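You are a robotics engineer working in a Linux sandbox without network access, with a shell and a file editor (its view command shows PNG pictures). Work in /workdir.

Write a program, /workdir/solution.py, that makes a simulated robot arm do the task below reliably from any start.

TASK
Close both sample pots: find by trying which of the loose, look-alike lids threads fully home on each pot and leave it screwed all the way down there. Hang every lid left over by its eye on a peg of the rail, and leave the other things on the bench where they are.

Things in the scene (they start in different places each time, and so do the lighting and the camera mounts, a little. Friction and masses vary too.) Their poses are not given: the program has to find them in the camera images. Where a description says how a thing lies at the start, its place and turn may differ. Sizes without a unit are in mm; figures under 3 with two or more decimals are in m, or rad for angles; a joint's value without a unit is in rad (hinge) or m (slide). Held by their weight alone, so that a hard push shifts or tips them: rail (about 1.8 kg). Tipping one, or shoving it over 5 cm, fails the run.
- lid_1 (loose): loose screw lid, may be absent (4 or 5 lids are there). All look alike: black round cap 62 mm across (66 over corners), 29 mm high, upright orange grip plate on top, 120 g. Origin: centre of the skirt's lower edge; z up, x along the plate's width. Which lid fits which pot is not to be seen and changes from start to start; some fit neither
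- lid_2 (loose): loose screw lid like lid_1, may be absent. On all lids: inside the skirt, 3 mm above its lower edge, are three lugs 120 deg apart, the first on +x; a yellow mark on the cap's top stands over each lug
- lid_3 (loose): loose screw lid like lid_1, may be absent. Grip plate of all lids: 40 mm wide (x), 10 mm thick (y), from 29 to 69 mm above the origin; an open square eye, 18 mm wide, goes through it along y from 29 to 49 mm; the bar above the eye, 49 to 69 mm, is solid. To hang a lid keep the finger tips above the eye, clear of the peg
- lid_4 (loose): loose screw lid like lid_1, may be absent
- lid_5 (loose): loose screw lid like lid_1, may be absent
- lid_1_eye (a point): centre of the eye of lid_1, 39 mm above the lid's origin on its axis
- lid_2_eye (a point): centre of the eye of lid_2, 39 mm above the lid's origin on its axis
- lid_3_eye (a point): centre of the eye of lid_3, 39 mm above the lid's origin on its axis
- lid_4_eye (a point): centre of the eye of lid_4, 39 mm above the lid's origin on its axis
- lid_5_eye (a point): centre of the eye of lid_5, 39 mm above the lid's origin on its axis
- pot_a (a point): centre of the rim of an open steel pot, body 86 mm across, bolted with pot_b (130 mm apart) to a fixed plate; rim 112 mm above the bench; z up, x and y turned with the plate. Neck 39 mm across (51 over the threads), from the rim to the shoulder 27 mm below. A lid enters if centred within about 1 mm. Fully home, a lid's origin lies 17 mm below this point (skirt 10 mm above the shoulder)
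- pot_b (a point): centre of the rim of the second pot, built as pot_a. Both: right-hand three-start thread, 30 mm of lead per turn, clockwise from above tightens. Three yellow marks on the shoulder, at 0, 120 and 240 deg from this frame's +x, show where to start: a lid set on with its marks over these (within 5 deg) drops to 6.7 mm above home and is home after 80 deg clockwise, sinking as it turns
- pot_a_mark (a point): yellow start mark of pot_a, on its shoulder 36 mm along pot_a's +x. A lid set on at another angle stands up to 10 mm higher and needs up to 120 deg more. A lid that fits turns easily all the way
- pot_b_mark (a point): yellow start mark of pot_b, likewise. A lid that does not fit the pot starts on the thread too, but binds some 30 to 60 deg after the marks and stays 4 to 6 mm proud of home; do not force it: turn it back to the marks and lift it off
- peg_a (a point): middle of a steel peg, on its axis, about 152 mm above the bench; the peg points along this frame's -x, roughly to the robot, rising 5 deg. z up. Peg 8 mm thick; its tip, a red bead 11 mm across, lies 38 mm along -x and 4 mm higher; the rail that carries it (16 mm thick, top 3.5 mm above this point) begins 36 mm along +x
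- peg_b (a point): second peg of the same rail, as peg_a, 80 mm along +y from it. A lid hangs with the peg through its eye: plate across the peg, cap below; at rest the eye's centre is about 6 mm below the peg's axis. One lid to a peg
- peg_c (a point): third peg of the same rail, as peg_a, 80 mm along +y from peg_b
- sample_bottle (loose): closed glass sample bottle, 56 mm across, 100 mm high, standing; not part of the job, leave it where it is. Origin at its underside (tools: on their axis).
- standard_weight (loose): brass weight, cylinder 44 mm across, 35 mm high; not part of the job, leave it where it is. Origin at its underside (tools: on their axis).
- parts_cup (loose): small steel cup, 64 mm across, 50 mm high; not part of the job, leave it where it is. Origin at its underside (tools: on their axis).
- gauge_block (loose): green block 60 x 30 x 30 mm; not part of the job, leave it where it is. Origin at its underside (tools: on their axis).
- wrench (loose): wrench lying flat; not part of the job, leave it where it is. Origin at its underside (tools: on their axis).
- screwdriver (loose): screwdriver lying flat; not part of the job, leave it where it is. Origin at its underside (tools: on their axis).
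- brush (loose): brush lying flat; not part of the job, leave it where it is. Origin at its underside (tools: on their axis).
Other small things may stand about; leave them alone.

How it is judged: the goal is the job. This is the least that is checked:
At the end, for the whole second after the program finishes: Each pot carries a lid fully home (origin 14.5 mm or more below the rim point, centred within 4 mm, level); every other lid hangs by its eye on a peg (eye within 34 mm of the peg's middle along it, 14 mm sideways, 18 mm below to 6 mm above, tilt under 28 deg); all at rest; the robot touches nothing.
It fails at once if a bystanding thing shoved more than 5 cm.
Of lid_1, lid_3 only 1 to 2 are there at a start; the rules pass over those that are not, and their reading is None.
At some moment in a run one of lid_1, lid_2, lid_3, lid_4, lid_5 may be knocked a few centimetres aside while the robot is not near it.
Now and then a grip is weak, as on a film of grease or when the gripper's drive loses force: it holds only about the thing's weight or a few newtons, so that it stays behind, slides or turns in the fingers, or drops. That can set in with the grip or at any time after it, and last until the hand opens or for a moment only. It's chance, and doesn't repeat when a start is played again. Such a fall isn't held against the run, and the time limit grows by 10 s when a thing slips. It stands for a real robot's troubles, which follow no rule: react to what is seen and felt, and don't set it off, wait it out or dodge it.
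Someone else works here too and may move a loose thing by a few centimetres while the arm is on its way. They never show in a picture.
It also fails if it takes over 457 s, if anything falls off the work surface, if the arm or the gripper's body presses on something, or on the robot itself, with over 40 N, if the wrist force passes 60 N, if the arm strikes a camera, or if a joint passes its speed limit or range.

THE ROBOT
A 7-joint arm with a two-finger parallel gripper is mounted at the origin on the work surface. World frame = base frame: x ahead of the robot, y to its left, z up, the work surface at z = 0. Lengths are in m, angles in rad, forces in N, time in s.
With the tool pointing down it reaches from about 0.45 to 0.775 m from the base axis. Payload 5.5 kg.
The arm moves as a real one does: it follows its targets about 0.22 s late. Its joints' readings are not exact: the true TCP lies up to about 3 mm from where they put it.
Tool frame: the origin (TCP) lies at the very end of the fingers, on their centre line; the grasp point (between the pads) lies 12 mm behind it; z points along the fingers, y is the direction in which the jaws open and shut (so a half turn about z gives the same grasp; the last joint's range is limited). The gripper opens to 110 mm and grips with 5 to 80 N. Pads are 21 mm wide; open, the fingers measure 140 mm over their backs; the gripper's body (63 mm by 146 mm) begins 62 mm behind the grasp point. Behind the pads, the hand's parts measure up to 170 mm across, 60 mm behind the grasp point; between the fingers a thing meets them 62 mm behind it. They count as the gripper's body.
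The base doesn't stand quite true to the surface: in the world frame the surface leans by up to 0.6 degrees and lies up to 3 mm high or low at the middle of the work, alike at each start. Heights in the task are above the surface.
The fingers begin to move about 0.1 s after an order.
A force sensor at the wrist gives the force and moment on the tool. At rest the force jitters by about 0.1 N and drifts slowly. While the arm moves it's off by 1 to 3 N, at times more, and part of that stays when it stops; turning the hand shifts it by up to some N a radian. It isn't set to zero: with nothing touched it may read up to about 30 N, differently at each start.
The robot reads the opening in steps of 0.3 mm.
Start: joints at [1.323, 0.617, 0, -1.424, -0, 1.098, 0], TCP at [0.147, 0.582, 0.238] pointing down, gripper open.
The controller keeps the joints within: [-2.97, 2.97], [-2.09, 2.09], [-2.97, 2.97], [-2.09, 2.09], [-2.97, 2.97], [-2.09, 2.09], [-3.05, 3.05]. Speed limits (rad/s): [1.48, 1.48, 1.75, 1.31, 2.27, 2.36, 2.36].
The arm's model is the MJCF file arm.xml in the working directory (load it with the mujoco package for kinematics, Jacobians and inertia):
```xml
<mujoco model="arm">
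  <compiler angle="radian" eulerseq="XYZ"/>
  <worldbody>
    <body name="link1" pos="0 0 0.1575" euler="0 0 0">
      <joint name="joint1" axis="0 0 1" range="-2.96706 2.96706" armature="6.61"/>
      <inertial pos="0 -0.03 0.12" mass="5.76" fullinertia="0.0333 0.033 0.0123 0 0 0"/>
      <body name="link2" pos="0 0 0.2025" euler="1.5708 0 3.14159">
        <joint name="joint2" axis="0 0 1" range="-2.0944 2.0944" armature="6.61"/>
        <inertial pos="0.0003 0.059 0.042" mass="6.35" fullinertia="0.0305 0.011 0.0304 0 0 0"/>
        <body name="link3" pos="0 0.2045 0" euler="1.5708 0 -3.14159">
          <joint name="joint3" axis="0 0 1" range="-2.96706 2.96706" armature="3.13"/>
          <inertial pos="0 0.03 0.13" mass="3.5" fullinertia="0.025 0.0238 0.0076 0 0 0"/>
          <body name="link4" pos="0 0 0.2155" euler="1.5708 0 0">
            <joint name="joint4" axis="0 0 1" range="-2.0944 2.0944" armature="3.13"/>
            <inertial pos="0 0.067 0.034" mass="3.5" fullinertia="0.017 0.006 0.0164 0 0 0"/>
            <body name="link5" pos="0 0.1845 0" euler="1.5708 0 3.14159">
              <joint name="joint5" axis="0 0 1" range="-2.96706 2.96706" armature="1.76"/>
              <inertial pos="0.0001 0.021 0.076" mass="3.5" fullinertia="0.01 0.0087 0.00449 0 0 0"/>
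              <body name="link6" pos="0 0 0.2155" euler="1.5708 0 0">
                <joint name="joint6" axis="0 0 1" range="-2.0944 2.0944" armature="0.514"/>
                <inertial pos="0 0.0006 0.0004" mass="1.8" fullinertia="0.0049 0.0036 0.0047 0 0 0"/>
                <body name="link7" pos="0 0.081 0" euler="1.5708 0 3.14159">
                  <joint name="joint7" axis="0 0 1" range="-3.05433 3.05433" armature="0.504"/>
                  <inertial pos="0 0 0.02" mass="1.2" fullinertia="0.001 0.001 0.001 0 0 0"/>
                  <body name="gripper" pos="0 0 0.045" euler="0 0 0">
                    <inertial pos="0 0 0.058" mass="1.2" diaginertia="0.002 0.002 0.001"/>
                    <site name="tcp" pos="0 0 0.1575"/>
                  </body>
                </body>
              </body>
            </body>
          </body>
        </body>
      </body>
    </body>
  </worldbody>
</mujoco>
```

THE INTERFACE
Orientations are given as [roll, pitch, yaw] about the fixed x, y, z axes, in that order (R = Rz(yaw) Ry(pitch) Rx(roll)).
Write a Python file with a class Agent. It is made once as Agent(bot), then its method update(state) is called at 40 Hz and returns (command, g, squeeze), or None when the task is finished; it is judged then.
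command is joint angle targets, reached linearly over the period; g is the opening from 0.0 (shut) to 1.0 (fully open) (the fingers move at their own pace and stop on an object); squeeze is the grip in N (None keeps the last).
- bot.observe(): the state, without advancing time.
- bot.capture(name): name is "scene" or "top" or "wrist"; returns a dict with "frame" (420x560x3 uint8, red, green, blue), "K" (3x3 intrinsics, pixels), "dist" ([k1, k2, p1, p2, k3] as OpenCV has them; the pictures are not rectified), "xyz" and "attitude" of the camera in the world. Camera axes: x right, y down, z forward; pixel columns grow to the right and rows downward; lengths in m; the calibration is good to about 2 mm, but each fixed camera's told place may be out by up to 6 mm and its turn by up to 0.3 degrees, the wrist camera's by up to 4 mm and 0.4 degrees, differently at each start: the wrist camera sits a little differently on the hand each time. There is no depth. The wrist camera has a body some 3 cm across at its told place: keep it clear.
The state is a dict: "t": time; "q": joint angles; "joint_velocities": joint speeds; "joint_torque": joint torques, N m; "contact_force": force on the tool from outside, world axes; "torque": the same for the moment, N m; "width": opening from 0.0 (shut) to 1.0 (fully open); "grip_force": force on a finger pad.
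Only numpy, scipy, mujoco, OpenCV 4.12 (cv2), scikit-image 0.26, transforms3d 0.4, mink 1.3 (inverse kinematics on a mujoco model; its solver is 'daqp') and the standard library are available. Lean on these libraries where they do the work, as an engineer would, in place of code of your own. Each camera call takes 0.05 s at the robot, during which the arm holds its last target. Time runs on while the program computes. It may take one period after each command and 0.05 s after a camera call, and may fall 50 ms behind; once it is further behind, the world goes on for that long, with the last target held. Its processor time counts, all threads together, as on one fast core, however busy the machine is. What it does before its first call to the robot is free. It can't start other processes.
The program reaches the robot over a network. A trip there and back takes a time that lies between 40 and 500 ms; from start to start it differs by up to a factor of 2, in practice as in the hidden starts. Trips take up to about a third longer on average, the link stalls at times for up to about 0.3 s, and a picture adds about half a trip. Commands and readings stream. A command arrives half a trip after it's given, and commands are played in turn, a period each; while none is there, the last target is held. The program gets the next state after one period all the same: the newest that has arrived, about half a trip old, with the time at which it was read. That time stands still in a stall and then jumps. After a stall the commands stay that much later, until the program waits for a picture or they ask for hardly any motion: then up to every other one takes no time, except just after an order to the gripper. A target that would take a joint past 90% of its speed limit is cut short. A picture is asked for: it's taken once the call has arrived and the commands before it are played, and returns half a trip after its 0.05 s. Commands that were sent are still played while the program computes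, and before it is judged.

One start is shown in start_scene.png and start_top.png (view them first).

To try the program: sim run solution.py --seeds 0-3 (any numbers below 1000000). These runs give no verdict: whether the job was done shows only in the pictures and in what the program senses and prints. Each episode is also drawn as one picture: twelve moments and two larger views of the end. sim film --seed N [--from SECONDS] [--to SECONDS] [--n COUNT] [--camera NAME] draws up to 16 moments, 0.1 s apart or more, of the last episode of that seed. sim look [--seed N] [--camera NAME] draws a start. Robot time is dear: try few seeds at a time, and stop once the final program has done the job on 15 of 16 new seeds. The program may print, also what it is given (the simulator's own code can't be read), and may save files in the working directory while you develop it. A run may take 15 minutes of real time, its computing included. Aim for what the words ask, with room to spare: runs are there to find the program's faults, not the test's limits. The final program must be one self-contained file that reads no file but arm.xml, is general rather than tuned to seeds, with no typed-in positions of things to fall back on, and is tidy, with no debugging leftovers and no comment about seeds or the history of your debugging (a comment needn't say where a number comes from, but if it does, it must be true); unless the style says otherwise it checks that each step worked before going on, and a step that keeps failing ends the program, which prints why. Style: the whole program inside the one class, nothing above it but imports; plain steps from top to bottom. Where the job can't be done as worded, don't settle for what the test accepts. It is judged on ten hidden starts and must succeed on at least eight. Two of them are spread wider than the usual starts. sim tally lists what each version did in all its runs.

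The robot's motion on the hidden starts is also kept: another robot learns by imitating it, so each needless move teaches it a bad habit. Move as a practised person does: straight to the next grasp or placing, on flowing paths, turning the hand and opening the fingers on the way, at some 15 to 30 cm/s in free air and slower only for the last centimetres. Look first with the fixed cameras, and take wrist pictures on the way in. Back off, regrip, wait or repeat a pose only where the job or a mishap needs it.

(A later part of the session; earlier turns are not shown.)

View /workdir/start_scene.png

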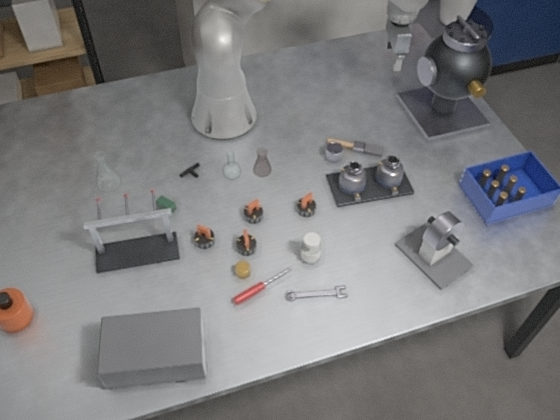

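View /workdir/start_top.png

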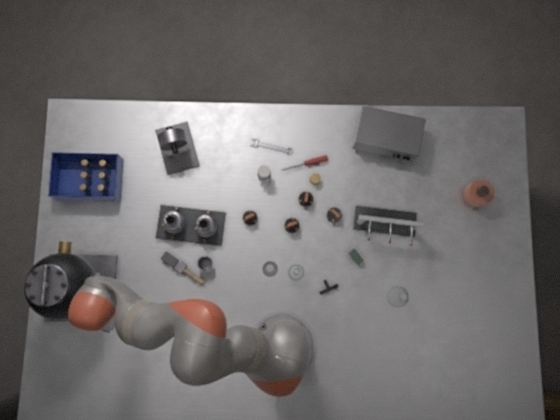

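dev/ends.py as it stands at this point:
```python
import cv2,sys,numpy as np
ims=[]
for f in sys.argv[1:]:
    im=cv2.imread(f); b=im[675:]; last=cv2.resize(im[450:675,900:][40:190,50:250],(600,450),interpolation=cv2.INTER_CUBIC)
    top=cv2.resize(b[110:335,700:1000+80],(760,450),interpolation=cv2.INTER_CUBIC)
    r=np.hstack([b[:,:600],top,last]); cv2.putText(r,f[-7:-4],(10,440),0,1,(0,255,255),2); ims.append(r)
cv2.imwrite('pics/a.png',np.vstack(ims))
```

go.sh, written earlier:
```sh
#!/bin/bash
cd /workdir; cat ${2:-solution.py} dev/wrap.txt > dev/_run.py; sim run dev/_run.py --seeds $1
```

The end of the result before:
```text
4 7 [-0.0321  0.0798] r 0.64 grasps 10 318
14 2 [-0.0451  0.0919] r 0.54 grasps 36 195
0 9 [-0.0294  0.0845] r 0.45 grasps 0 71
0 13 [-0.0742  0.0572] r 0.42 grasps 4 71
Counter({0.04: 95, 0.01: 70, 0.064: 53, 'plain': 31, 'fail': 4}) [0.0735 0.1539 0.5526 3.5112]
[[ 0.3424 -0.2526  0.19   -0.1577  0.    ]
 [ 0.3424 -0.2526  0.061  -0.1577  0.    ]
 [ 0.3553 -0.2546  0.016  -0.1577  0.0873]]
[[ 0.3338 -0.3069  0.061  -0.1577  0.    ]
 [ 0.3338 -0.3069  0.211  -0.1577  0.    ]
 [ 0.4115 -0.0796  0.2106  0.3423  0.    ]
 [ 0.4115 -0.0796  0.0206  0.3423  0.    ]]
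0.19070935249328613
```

```bash
cd /workdir; awk 'length>120' solution.py; cp solution.py dev/v_final2.py; sim run solution.py --seeds 105,111-113 | tee dev/o.txt; python dev/ends.py $(grep -o '/workdir/pics/film[^ ]*' dev/o.txt)
```

View /workdir/pics/a.png

```text
seed 105: ran (88.73 s, 1.36 s of it while the program computed)
  peaks (forces smoothed over 0.04 s; joint_speed as a share of its limit): {'wrist_N': 22.81, 'joint_speed': 0.72}; upsets: ['lid_2 was moved 29 mm at 6.0 s', 'lid_3 knocked at 31.1 s']
  printed:
    37 s: the lid slipped out of the fingers
    Done: both pots are closed and the other lids hang on the rail.
seed 111: ran (139.57 s, 1.11 s of it while the program computed)
  peaks (forces smoothed over 0.04 s; joint_speed as a share of its limit): {'wrist_N': 29.77, 'joint_speed': 0.8}; upsets: ['lid_1 knocked at 13.7 s']
  printed:
    74 s: the lid slipped out of the fingers
    Done: both pots are closed and the other lids hang on the rail.
seed 112: ran (117.59 s, 0.81 s of it while the program computed)
  peaks (forces smoothed over 0.04 s; joint_speed as a share of its limit): {'wrist_N': 34.11, 'joint_speed': 0.66}; upsets: ['lid_1 knocked at 57.5 s']
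  printed:
    26 s: the lid has shifted in the fingers
    41 s: the lid did not enter
    56 s: the lid did not enter
    71 s: the lid did not enter
    86 s: the lid did not enter
    101 s: the lid did not enter
    116 s: the lid did not enter
    Stopped: one lid keeps going wrong: the lid did not enter
seed 113: ran (102.12 s, 1.07 s of it while the program computed)
  peaks (forces smoothed over 0.04 s; joint_speed as a share of its limit): {'wrist_N': 18.19, 'joint_speed': 0.71}
  printed:
    Done: both pots are closed and the other lids hang on the rail.
seed 105 drawn, picture: /workdir/pics/film_84_105.png
seed 111 drawn, picture: /workdir/pics/film_84_111.png
seed 112 drawn, picture: /workdir/pics/film_84_112.png
seed 113 drawn, picture: /workdir/pics/film_84_113.png
4 run
```

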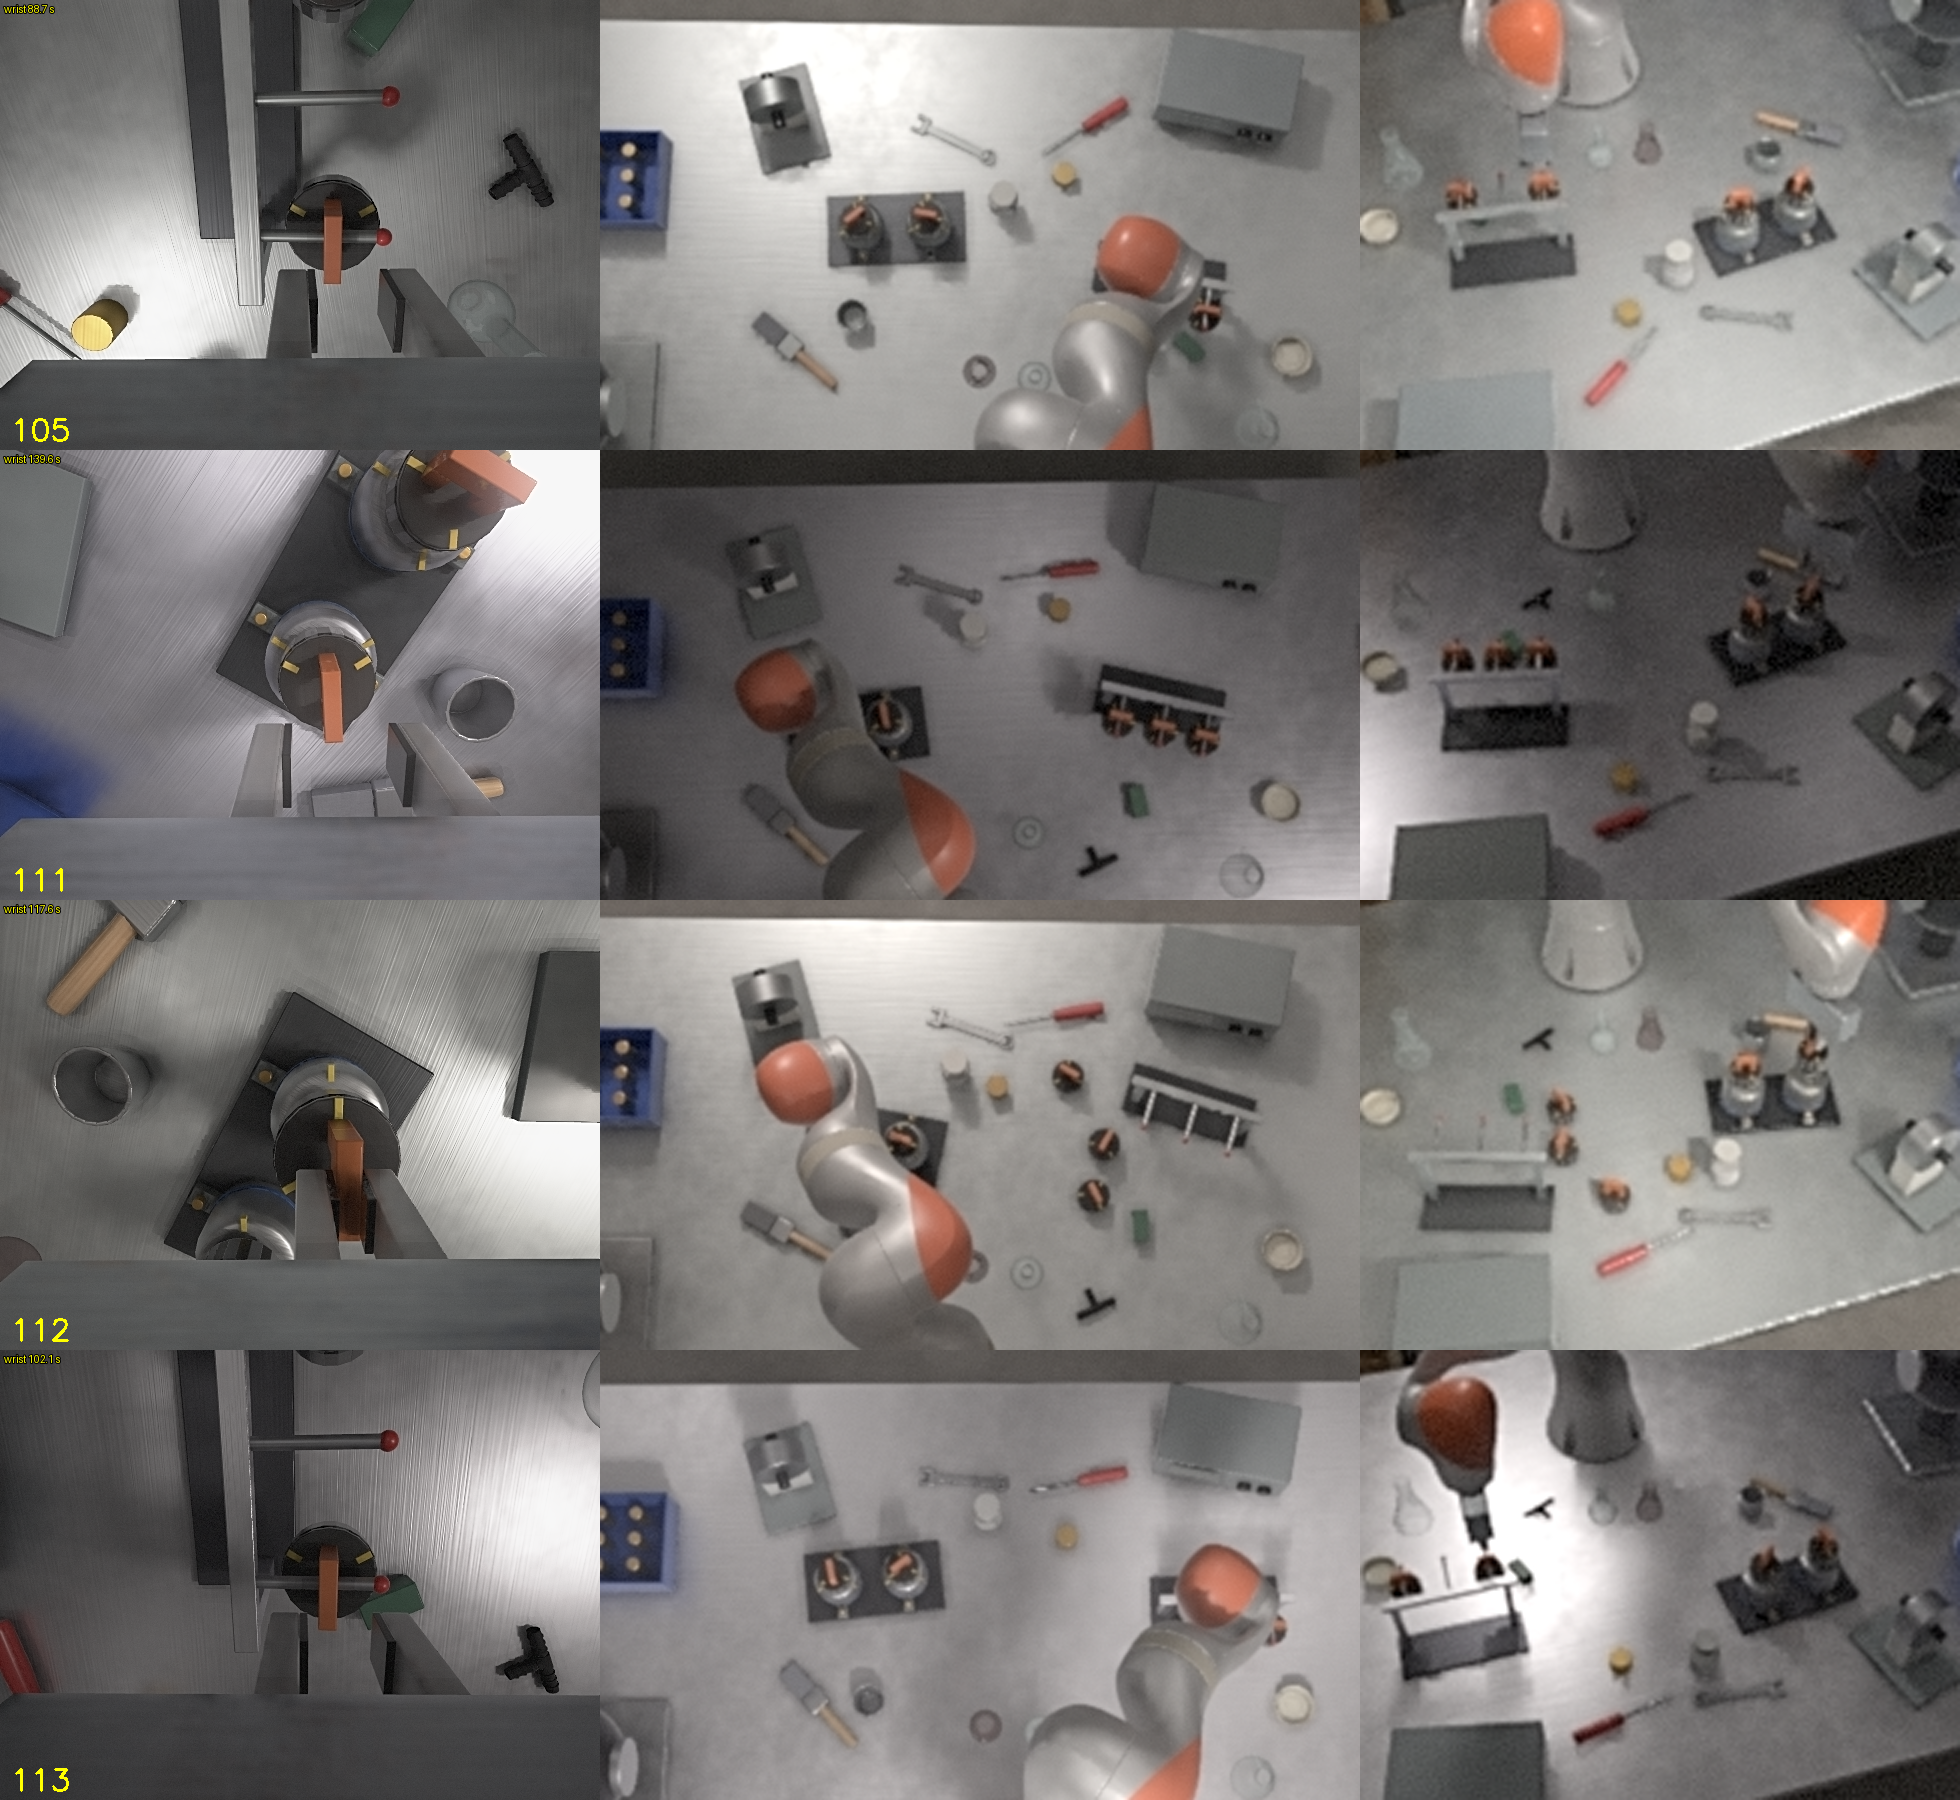

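```bash
cd /workdir; cat dev/go.sh dev/lg.py dev/j.py; ls dev/*.txt; cat dev/tail* 2>/dev/null | head -80
```

View /workdir/pics/film_84_112.png

```text
#!/bin/bash
cd /workdir; cat solution.py $2 dev/wrap.txt > dev/_run.py; sim run dev/_run.py --seeds $1
import sys; sys.path.insert(0,'/workdir')
from common import *
import os; os.chdir('/workdir')
def load(k=-1): 
    f=k if isinstance(k,str) else sorted(glob.glob('/workdir/data/run_*'))[k]
    if not f.startswith('/'): f=glob.glob(f'/workdir/data/run_*{f}*')[0]
    if f.endswith('pkl'): return pickle.load(open(f,'rb'))
    o={'l':[],'p':[]}; h=open(f,'rb')
    try:
        while 1: k,v=pickle.load(h); o[k].append(v)
    except Exception: return o['l'],o['p']
def trace(log,t0,t1,n=4):
    f0=None
    for l in [l for l in log if t0<=l['st']['t']<=t1][::n]:
        st=l['st']; p,R=fk(st['q']); 
        if f0 is None: f0=st['contact_force']; m0=st['torque']
        s=''
        if l['dbg'] is not None and l['held'] is not None:
            home,yaw=l['dbg']; o=p+R@l['held'][:3,3]-home; pc,Rc=fk(l['q']); oc=pc+Rc@l['held'][:3,3]-home
            a=lambda R:np.degrees((yaw-np.arctan2(R[1,0],R[0,0])+np.pi)%(2*np.pi)-np.pi)
            s='cmd %5.1f %5.1f %5.1f a%5.1f | meas %5.1f %5.1f %5.1f a%5.1f'%(*oc*1e3,a(Rc),*o*1e3,a(R))
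        print('%6.2f'%st['t'],s,'| F %5.1f %5.1f %5.1f'%tuple(st['contact_force']-f0),'M %6.3f %6.3f %6.3f'%tuple(st['torque']-m0),'w %.1f g %.0f'%(st['width']*110,st['grip_force']),l['w'][4:])
def sheet(pics,idx,name='a.png',cols=3):
    ims=[]
    for i in idx:
        im=pics[i][1]['frame'].copy(); cv2.putText(im,'%d %.1f %s'%(i,pics[i][4],pics[i][3][4:]),(5,410),0,.5,(255,255,0),1); ims.append(im)
    while len(ims)%cols: ims.append(ims[0]*0)
    save(name,np.vstack([np.hstack(ims[r:r+cols]) for r in range(0,len(ims),cols)]))
def raw(l,t0,t1,n=4):
    f0=None
    for x in [x for x in l if t0<x['st']['t']<t1][::n]:
        st=x['st']; P,R=fk(st['q']); f0=st['contact_force'] if f0 is None else f0
        print('%.2f'%st['t'],(x['pose'][:3]*1e3).round(),x['pose'][3:].round(2),(P*1e3).round(),(st['contact_force']-f0).round(1),'w',round(st['width']*110,1),'g',round(x['g']*1e3),round(st['grip_force']),x['w'][4:])
from lg import *
from solution import Agent
from types import SimpleNamespace as NS
def replay(k):
    l,p=load(k)
    class Bot:
        i=0
        def capture(s,n): s.i+=1; return p[s.i-1][1]
        def observe(s): return l[0]['st']
    b=Bot(); a=Agent(b); a.state=l[0]['st']; a.q=a.state['q']; a.pose=a.measured_pose(); a.survey()
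    for _ in a.look_at_pots(): pass
    return a,b,p
if __name__=='__main__':
    a,b,p=replay('4b77'); lid=min(a.lids,key=a.rank); ims=[]
    for i in (5,6,7,8,9,10):
        b.i=i; a.camera_fix=p[i][6]; v=a.snap('wrist'); lid.frame=a.frame(a.rim(0)); print(i,a.find_lid(v,lid),a.pot_under(lid.frame[:3,3]),a.rim(0))
        im=np.clip(v.rgb,0,255).astype(np.uint8).copy()
        for q in a.project(v,a.apply(lid.frame,np.r_[a.PLATE,a.LID_MARKS])): cv2.circle(im,tuple(q.astype(int)),2,(0,255,0),-1)
        ims.append(im)
    save('a.png',np.vstack([np.hstack(ims[:3]),np.hstack(ims[3:])]))
dev/drop.txt
dev/first.txt
dev/o.txt
dev/rest.txt
dev/topple.txt
dev/wrap.txt
```

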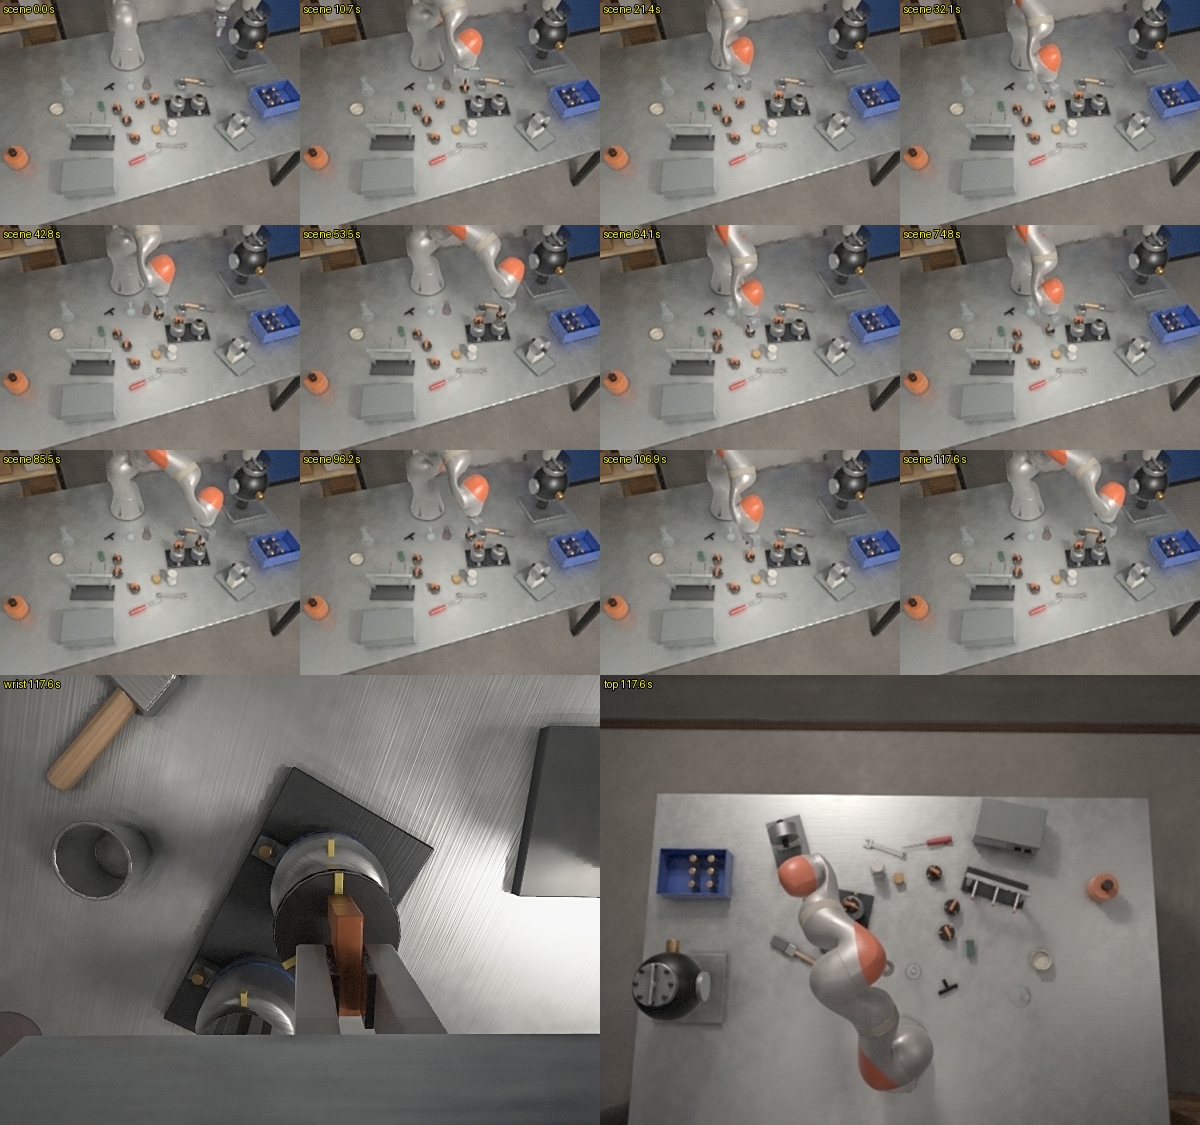

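```bash
cd /workdir; cat dev/wrap.txt; cat > dev/stop.txt <<'E'

_so=Agent.set_on
def so(s,pot,yaw):
    print('set_on t%.1f'%s.state['t'],pot,round(yaw,3),'held',(s.unframe(s.held)*1e3).round(1),'stand',(s.unframe(s.stand)*1e3).round(1),'fix',(s.unframe(s.camera_fix)*1e3).round(1),[len(m[1]) for m in s.mark_views])
    try: yield from _so(s,pot,yaw)
    except s.Mishap as e:
        s.nn=getattr(s,'nn',0)+1
        if s.nn>=2: raise s.Failed(str(e))
        raise
    if s.state['t']>45: raise s.Failed('ok')
Agent.set_on=so
E
dev/go.sh 112 dev/stop.txt; ls -t data | head -2
```

```text


import pickle as _pk, time as _tm, traceback as _tb, os as _os
np.set_printoptions(precision=4, suppress=True, linewidth=170, legacy='1.25')
_Base = Agent
class _Bot:
    def __init__(s, bot, owner): s.b = bot; s.o = owner
    def observe(s): return s.b.observe()
    def capture(s, n):
        c = s.b.capture(n); s.o._pics.append((n, c, len(s.o._log), s.o._where(), s.b.observe()['t'], None if s.o.held is None else s.o.held.copy(), s.o.camera_fix.copy())); _pk.dump(('p', s.o._pics[-1]), s.o._f); return c
class Agent(_Base):
    def __init__(s, bot):
        s._log = []; s._pics = []; s._last = None; s._t0 = _tm.time()
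        s._name = f'/workdir/data/run_{s._t0:.2f}_{_os.urandom(2).hex()}.pks'; s._f = open(s._name, 'wb', buffering=0); print(s._name)
        super().__init__(_Bot(bot, s))
    def _where(s):
        import sys
        g = s.steps; out = []
        if g.gi_running:
            f = sys._getframe()
            while f: out.append(f.f_code.co_name); f = f.f_back
            return '/'.join(n for n in out[::-1] if hasattr(_Base, n) and n not in ('update', 'snap'))
        while g is not None and hasattr(g, 'gi_code'): out.append(g.gi_code.co_name); g = g.gi_yieldfrom
        return '/'.join(out)
    def update(s, st):
        try: r = super().update(st)
        except Exception: print(_tb.format_exc()); r = None
        s._log.append(dict(st=st, q=s.q.copy(), pose=s.pose.copy(), g=s.opening, f=0, w=s._where(), held=None if s.held is None else s.held.copy(), dbg=getattr(s, 'dbg', None)))
        _pk.dump(('l', s._log[-1]), s._f)
        return r
seed 112: ran (52.7 s, 0.9 s of it while the program computed)
  peaks (forces smoothed over 0.04 s; joint_speed as a share of its limit): {'wrist_N': 26.75, 'joint_speed': 0.63}
  printed:
    /workdir/data/run_1799225188.15_e96e.pks
    9 s: the lid slipped out of the fingers
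    set_on t17.4 0 2.967 held [    2.8     0.1    51.3 -3136.5     1.2 -3121.2] stand [ 535.5  249.7  111.2   -7.3   -1.7 -195.4] fix [-0.3  3.5  0.3 -8.1 -9.8 18.4] [4, 3]
    set_on t33.8 1 5.037 held [  -2.4   -0.5   52.2 3141.    -2.9 3140.7] stand [ 536.7  249.5  111.1   -4.1   -1.6 -198. ] fix [-0.9  2.9  0.2 -6.4 -9.  17.7] [4, 3]
    36 s: the lid did not enter
    set_on t48.7 1 5.038 held [   -2.6    -0.2    52.1 -3141.4    -2.5 -3141.4] stand [ 536.8  249.8  111.1   -4.1   -1.6 -198.1] fix [-1.1  2.9  0.2 -6.3 -9.2 17.8] [4, 3]
    Stopped: the lid did not enter
seed 112 drawn, picture: /workdir/pics/film_85_112.png
1 run
run_1799225188.15_e96e.pks
run_1799224244.22_1fbc.pks
```

```bash
cd /workdir/dev; cat > m1.py <<'E'
from j import *
l,p=load('e96e')
for i,x in enumerate(p): print(i,x[0],round(x[4],1),x[3])
raw(l,17.4,20,4); print(); raw(l,33.8,36.5,3)
sheet(p,[i for i,x in enumerate(p) if 'bring_to' in x[3] or 'look_at_pots' in x[3]],cols=2)
E
python m1.py
```

View /workdir/pics/a.png

```text
0 wrist 0.3 job/survey
1 top 0.8 job/survey
2 wrist 4.6 job/look_at_pots/look
3 wrist 6.5 job/pick/look_at/look
4 wrist 10.7 job/pick/look_at/look
5 wrist 11.8 job/pick/look_at/look
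6 wrist 16.1 job/put_away/bring_to/look
7 wrist 26.8 job/pick/look_at/look
8 wrist 32.3 job/put_away/bring_to/look
9 wrist 42.9 job/pick/look_at/look
10 wrist 47.2 job/put_away/bring_to/look
17.41 [526. 185. 170.] [2.97 0.  ] [518. 178. 189.] [0. 0. 0.] w 9.9 g 0 16 put_away/bring_to/travel/move/step
17.52 [526. 185. 169.] [2.97 0.  ] [523. 182. 185.] [-1.1 -0.  -0.3] w 9.9 g 0 16 put_away/so/set_on/step
17.61 [526. 185. 169.] [2.97 0.  ] [525. 184. 182.] [-1.1 -0.9 -0.6] w 9.9 g 0 16 put_away/so/set_on/step
17.70 [526. 185. 168.] [2.97 0.  ] [525. 185. 178.] [-1.  -0.5 -0.3] w 9.9 g 0 16 put_away/so/set_on/step
17.80 [526. 185. 168.] [2.97 0.  ] [525. 185. 175.] [-0.9 -0.7 -0.5] w 9.9 g 0 16 put_away/so/set_on/step
17.92 [526. 185. 167.] [2.97 0.  ] [526. 185. 172.] [-1.4 -1.  -0.7] w 9.9 g 0 16 put_away/so/set_on/step
18.00 [526. 185. 167.] [2.97 0.  ] [526. 185. 171.] [-0.8 -0.9 -0.5] w 9.9 g 0 16 put_away/so/set_on/step
18.09 [526. 185. 166.] [2.97 0.  ] [526. 185. 170.] [-0.9 -0.7 -0.5] w 9.9 g 0 16 put_away/so/set_on/step
18.18 [526. 185. 166.] [2.97 0.  ] [526. 185. 169.] [-1.3 -0.9 -0.7] w 9.9 g 0 16 put_away/so/set_on/step
18.30 [526. 185. 165.] [2.97 0.  ] [526. 185. 169.] [-1.3 -0.8 -0.7] w 9.9 g 0 16 put_away/so/set_on/step
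18.42 [526. 185. 164.] [2.97 0.  ] [526. 185. 168.] [-1.2 -0.9 -0.6] w 9.9 g 0 16 put_away/so/set_on/step
18.52 [526. 185. 163.] [2.97 0.  ] [526. 185. 168.] [-1.5 -1.2 -0.9] w 9.9 g 0 16 put_away/so/set_on/step
18.58 [526. 185. 161.] [2.97 0.  ] [526. 185. 167.] [-1.3 -1.1 -1. ] w 9.9 g 0 16 put_away/so/set_on/step
18.72 [526. 185. 160.] [2.97 0.  ] [526. 185. 167.] [-1.3 -0.7 -0.5] w 9.9 g 0 16 put_away/so/set_on/step
18.80 [526. 185. 159.] [2.97 0.  ] [526. 185. 166.] [-1.3 -0.8 -0.3] w 9.9 g 0 16 put_away/so/set_on/step
18.92 [526. 185. 158.] [2.97 0.  ] [526. 185. 165.] [-1.4 -0.6 -0.1] w 9.9 g 0 16 put_away/so/set_on/step
18.98 [526. 185. 157.] [2.97 0.  ] [526. 185. 165.] [-1.4 -0.8 -0.4] w 9.9 g 0 16 put_away/so/set_on/step
19.12 [526. 185. 156.] [2.97 0.  ] [526. 185. 163.] [-1.4 -0.4 -0.1] w 9.9 g 0 16 put_away/so/set_on/step
19.17 [526. 185. 155.] [2.97 0.  ] [526. 185. 163.] [-1.1 -1.1 -0.1] w 9.9 g 0 16 put_away/so/set_on/step
19.32 [526. 185. 155.] [2.97 0.  ] [526. 185. 161.] [-1.2 -1.  -0.2] w 9.9 g 0 16 put_away/so/set_on/step
19.42 [526. 185. 155.] [2.97 0.  ] [526. 185. 160.] [-1.3 -0.7 -0.2] w 9.9 g 0 16 put_away/so/set_on/step
19.50 [526. 185. 154.] [2.97 0.  ] [526. 185. 159.] [-1.1 -0.5 -0.2] w 9.9 g 0 16 put_away/so/set_on/step
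19.60 [526. 185. 154.] [2.97 0.  ] [526. 185. 157.] [-1.2 -0.8 -0.7] w 9.9 g 0 16 put_away/so/set_on/step
19.72 [526. 185. 154.] [2.97 0.  ] [526. 185. 156.] [-0.8 -0.8 -0.8] w 9.9 g 0 16 put_away/so/set_on/step
19.81 [526. 185. 153.] [2.97 0.  ] [526. 185. 156.] [-1.1 -0.7 -0.8] w 9.9 g 0 16 put_away/so/set_on/step
19.91 [526. 185. 153.] [2.97 0.  ] [526. 185. 155.] [-1.1 -0.5 -0.6] w 9.9 g 0 16 put_away/so/set_on/step

33.81 [550. 311. 170.] [ 5.04 -0.  ] [549. 310. 183.] [0. 0. 0.] w 9.9 g 0 16 put_away/so/set_on/step
33.88 [550. 311. 169.] [ 5.04 -0.  ] [550. 310. 180.] [ 0.1 -0.3  0.3] w 9.9 g 0 16 put_away/so/set_on/step
33.92 [550. 311. 169.] [ 5.04 -0.  ] [550. 310. 178.] [ 0.4 -0.7  0.3] w 9.9 g 0 16 put_away/so/set_on/step
34.03 [550. 311. 169.] [ 5.04 -0.  ] [550. 311. 174.] [-0.3 -0.7 -0.1] w 9.9 g 0 16 put_away/so/set_on/step
34.09 [550. 311. 168.] [ 5.04 -0.  ] [550. 311. 173.] [ 0.  -0.5 -0.2] w 9.9 g 0 16 put_away/so/set_on/step
34.17 [550. 311. 168.] [ 5.04 -0.  ] [550. 311. 171.] [-0.3 -0.8  0.1] w 9.9 g 0 16 put_away/so/set_on/step
34.24 [550. 311. 168.] [ 5.04 -0.  ] [550. 311. 171.] [-0.2 -0.9  0.4] w 9.9 g 0 16 put_away/so/set_on/step
34.33 [550. 311. 167.] [ 5.04 -0.  ] [550. 311. 170.] [-0.4 -1.2  0.2] w 9.9 g 0 16 put_away/so/set_on/step
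34.38 [550. 311. 167.] [ 5.04 -0.  ] [550. 311. 170.] [-0.6 -1.2  0.3] w 9.9 g 0 16 put_away/so/set_on/step
34.48 [550. 311. 166.] [ 5.04 -0.  ] [550. 311. 169.] [-0.4 -1.   0.4] w 9.9 g 0 16 put_away/so/set_on/step
34.56 [550. 311. 166.] [ 5.04 -0.  ] [550. 311. 169.] [-0.3 -1.   0.3] w 9.9 g 0 16 put_away/so/set_on/step
34.63 [550. 311. 165.] [ 5.04 -0.  ] [550. 311. 168.] [-0.3 -0.9  0.5] w 9.9 g 0 16 put_away/so/set_on/step
34.71 [550. 311. 164.] [ 5.04 -0.  ] [550. 311. 168.] [-0.3 -1.2  0.4] w 9.9 g 0 16 put_away/so/set_on/step
34.77 [550. 311. 164.] [ 5.04 -0.  ] [550. 311. 168.] [-0.2 -1.1  0.3] w 9.9 g 0 16 put_away/so/set_on/step
34.86 [550. 311. 163.] [ 5.04 -0.  ] [550. 311. 167.] [-0.4 -0.9  0.4] w 9.9 g 0 16 put_away/so/set_on/step
34.93 [550. 311. 162.] [ 5.04 -0.  ] [550. 311. 167.] [-0.5 -1.1  0.4] w 9.9 g 0 16 put_away/so/set_on/step
35.01 [550. 311. 161.] [ 5.04 -0.  ] [550. 311. 166.] [-0.5 -0.9  0.2] w 9.9 g 0 16 put_away/so/set_on/step
35.08 [550. 311. 160.] [ 5.04 -0.  ] [550. 311. 166.] [-0.2 -1.1  0.2] w 9.9 g 0 16 put_away/so/set_on/step
35.13 [550. 311. 159.] [ 5.04 -0.  ] [550. 311. 166.] [-0.3 -1.3 -0. ] w 9.9 g 0 16 put_away/so/set_on/step
35.23 [550. 311. 158.] [ 5.04 -0.  ] [550. 311. 165.] [-0.5 -0.8  0.2] w 9.9 g 0 16 put_away/so/set_on/step
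35.29 [550. 311. 157.] [ 5.04 -0.  ] [550. 311. 164.] [-0.7 -0.6  1.4] w 9.9 g 0 16 put_away/so/set_on/step
35.38 [550. 311. 157.] [ 5.04 -0.  ] [550. 311. 163.] [-5.  -0.4 14.8] w 9.9 g 0 16 put_away/so/set_on/move/step
35.42 [550. 311. 158.] [ 5.04 -0.  ] [550. 311. 163.] [-6.4 -0.1 20.2] w 9.9 g 0 16 put_away/so/set_on/move/step
35.53 [550. 311. 161.] [ 5.04 -0.  ] [550. 311. 162.] [ 2.   0.7 19.1] w 9.9 g 0 16 put_away/so/set_on/move/step
35.61 [550. 311. 165.] [ 5.04 -0.  ] [551. 311. 161.] [ 2.8  2.1 24. ] w 9.9 g 0 16 put_away/so/set_on/move/step
35.68 [550. 311. 169.] [ 5.04 -0.  ] [551. 311. 160.] [ 3.  -2.5 10.6] w 9.9 g 0 16 put_away/so/set_on/move/step
35.76 [550. 311. 174.] [ 5.04 -0.  ] [550. 311. 159.] [ 2.6 -3.5  2. ] w 9.9 g 0 16 put_away/so/set_on/move/step
35.80 [550. 311. 178.] [ 5.04 -0.  ] [550. 311. 158.] [ 2.7 -3.1  2.6] w 9.9 g 0 16 put_away/so/set_on/move/step
35.89 [550. 311. 182.] [ 5.04 -0.  ] [550. 310. 158.] [ 2.4 -2.8  2.2] w 9.9 g 0 16 put_away/so/set_on/move/step
35.94 [550. 311. 185.] [ 5.04 -0.  ] [550. 310. 159.] [ 1.3 -2.8  0.3] w 9.9 g 0 16 put_away/so/set_on/move/step
36.06 [550. 311. 186.] [ 5.04 -0.  ] [550. 311. 162.] [-0.1 -0.8 -0.8] w 9.9 g 0 16 put_away/so/set_on/move/step
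36.12 [550. 311. 186.] [ 5.04 -0.  ] [550. 311. 164.] [-0.1 -1.4 -0.4] w 9.9 g 0 16 put_away/so/set_on/move/step
36.21 [550. 310. 186.] [ 5.04 -0.  ] [550. 311. 169.] [-0.4 -0.7 -0.4] w 9.9 g 0 16 let_go/travel/move/step
36.28 [549. 308. 190.] [ 5.04 -0.  ] [550. 311. 173.] [-0.7 -0.5 -0.1] w 9.9 g 0 16 let_go/travel/move/step
36.33 [547. 300. 197.] [ 5.04 -0.  ] [550. 311. 175.] [-0.3 -0.7 -0.1] w 9.9 g 0 16 let_go/travel/move/step
36.43 [545. 289. 209.] [ 5.04 -0.  ] [550. 311. 180.] [-0.3 -1.   1. ] w 9.9 g 0 16 let_go/travel/move/step
36.48 [542. 275. 223.] [ 5.04 -0.  ] [550. 311. 182.] [-0.4 -0.8  0.7] w 9.9 g 0 16 let_go/travel/move/step
```

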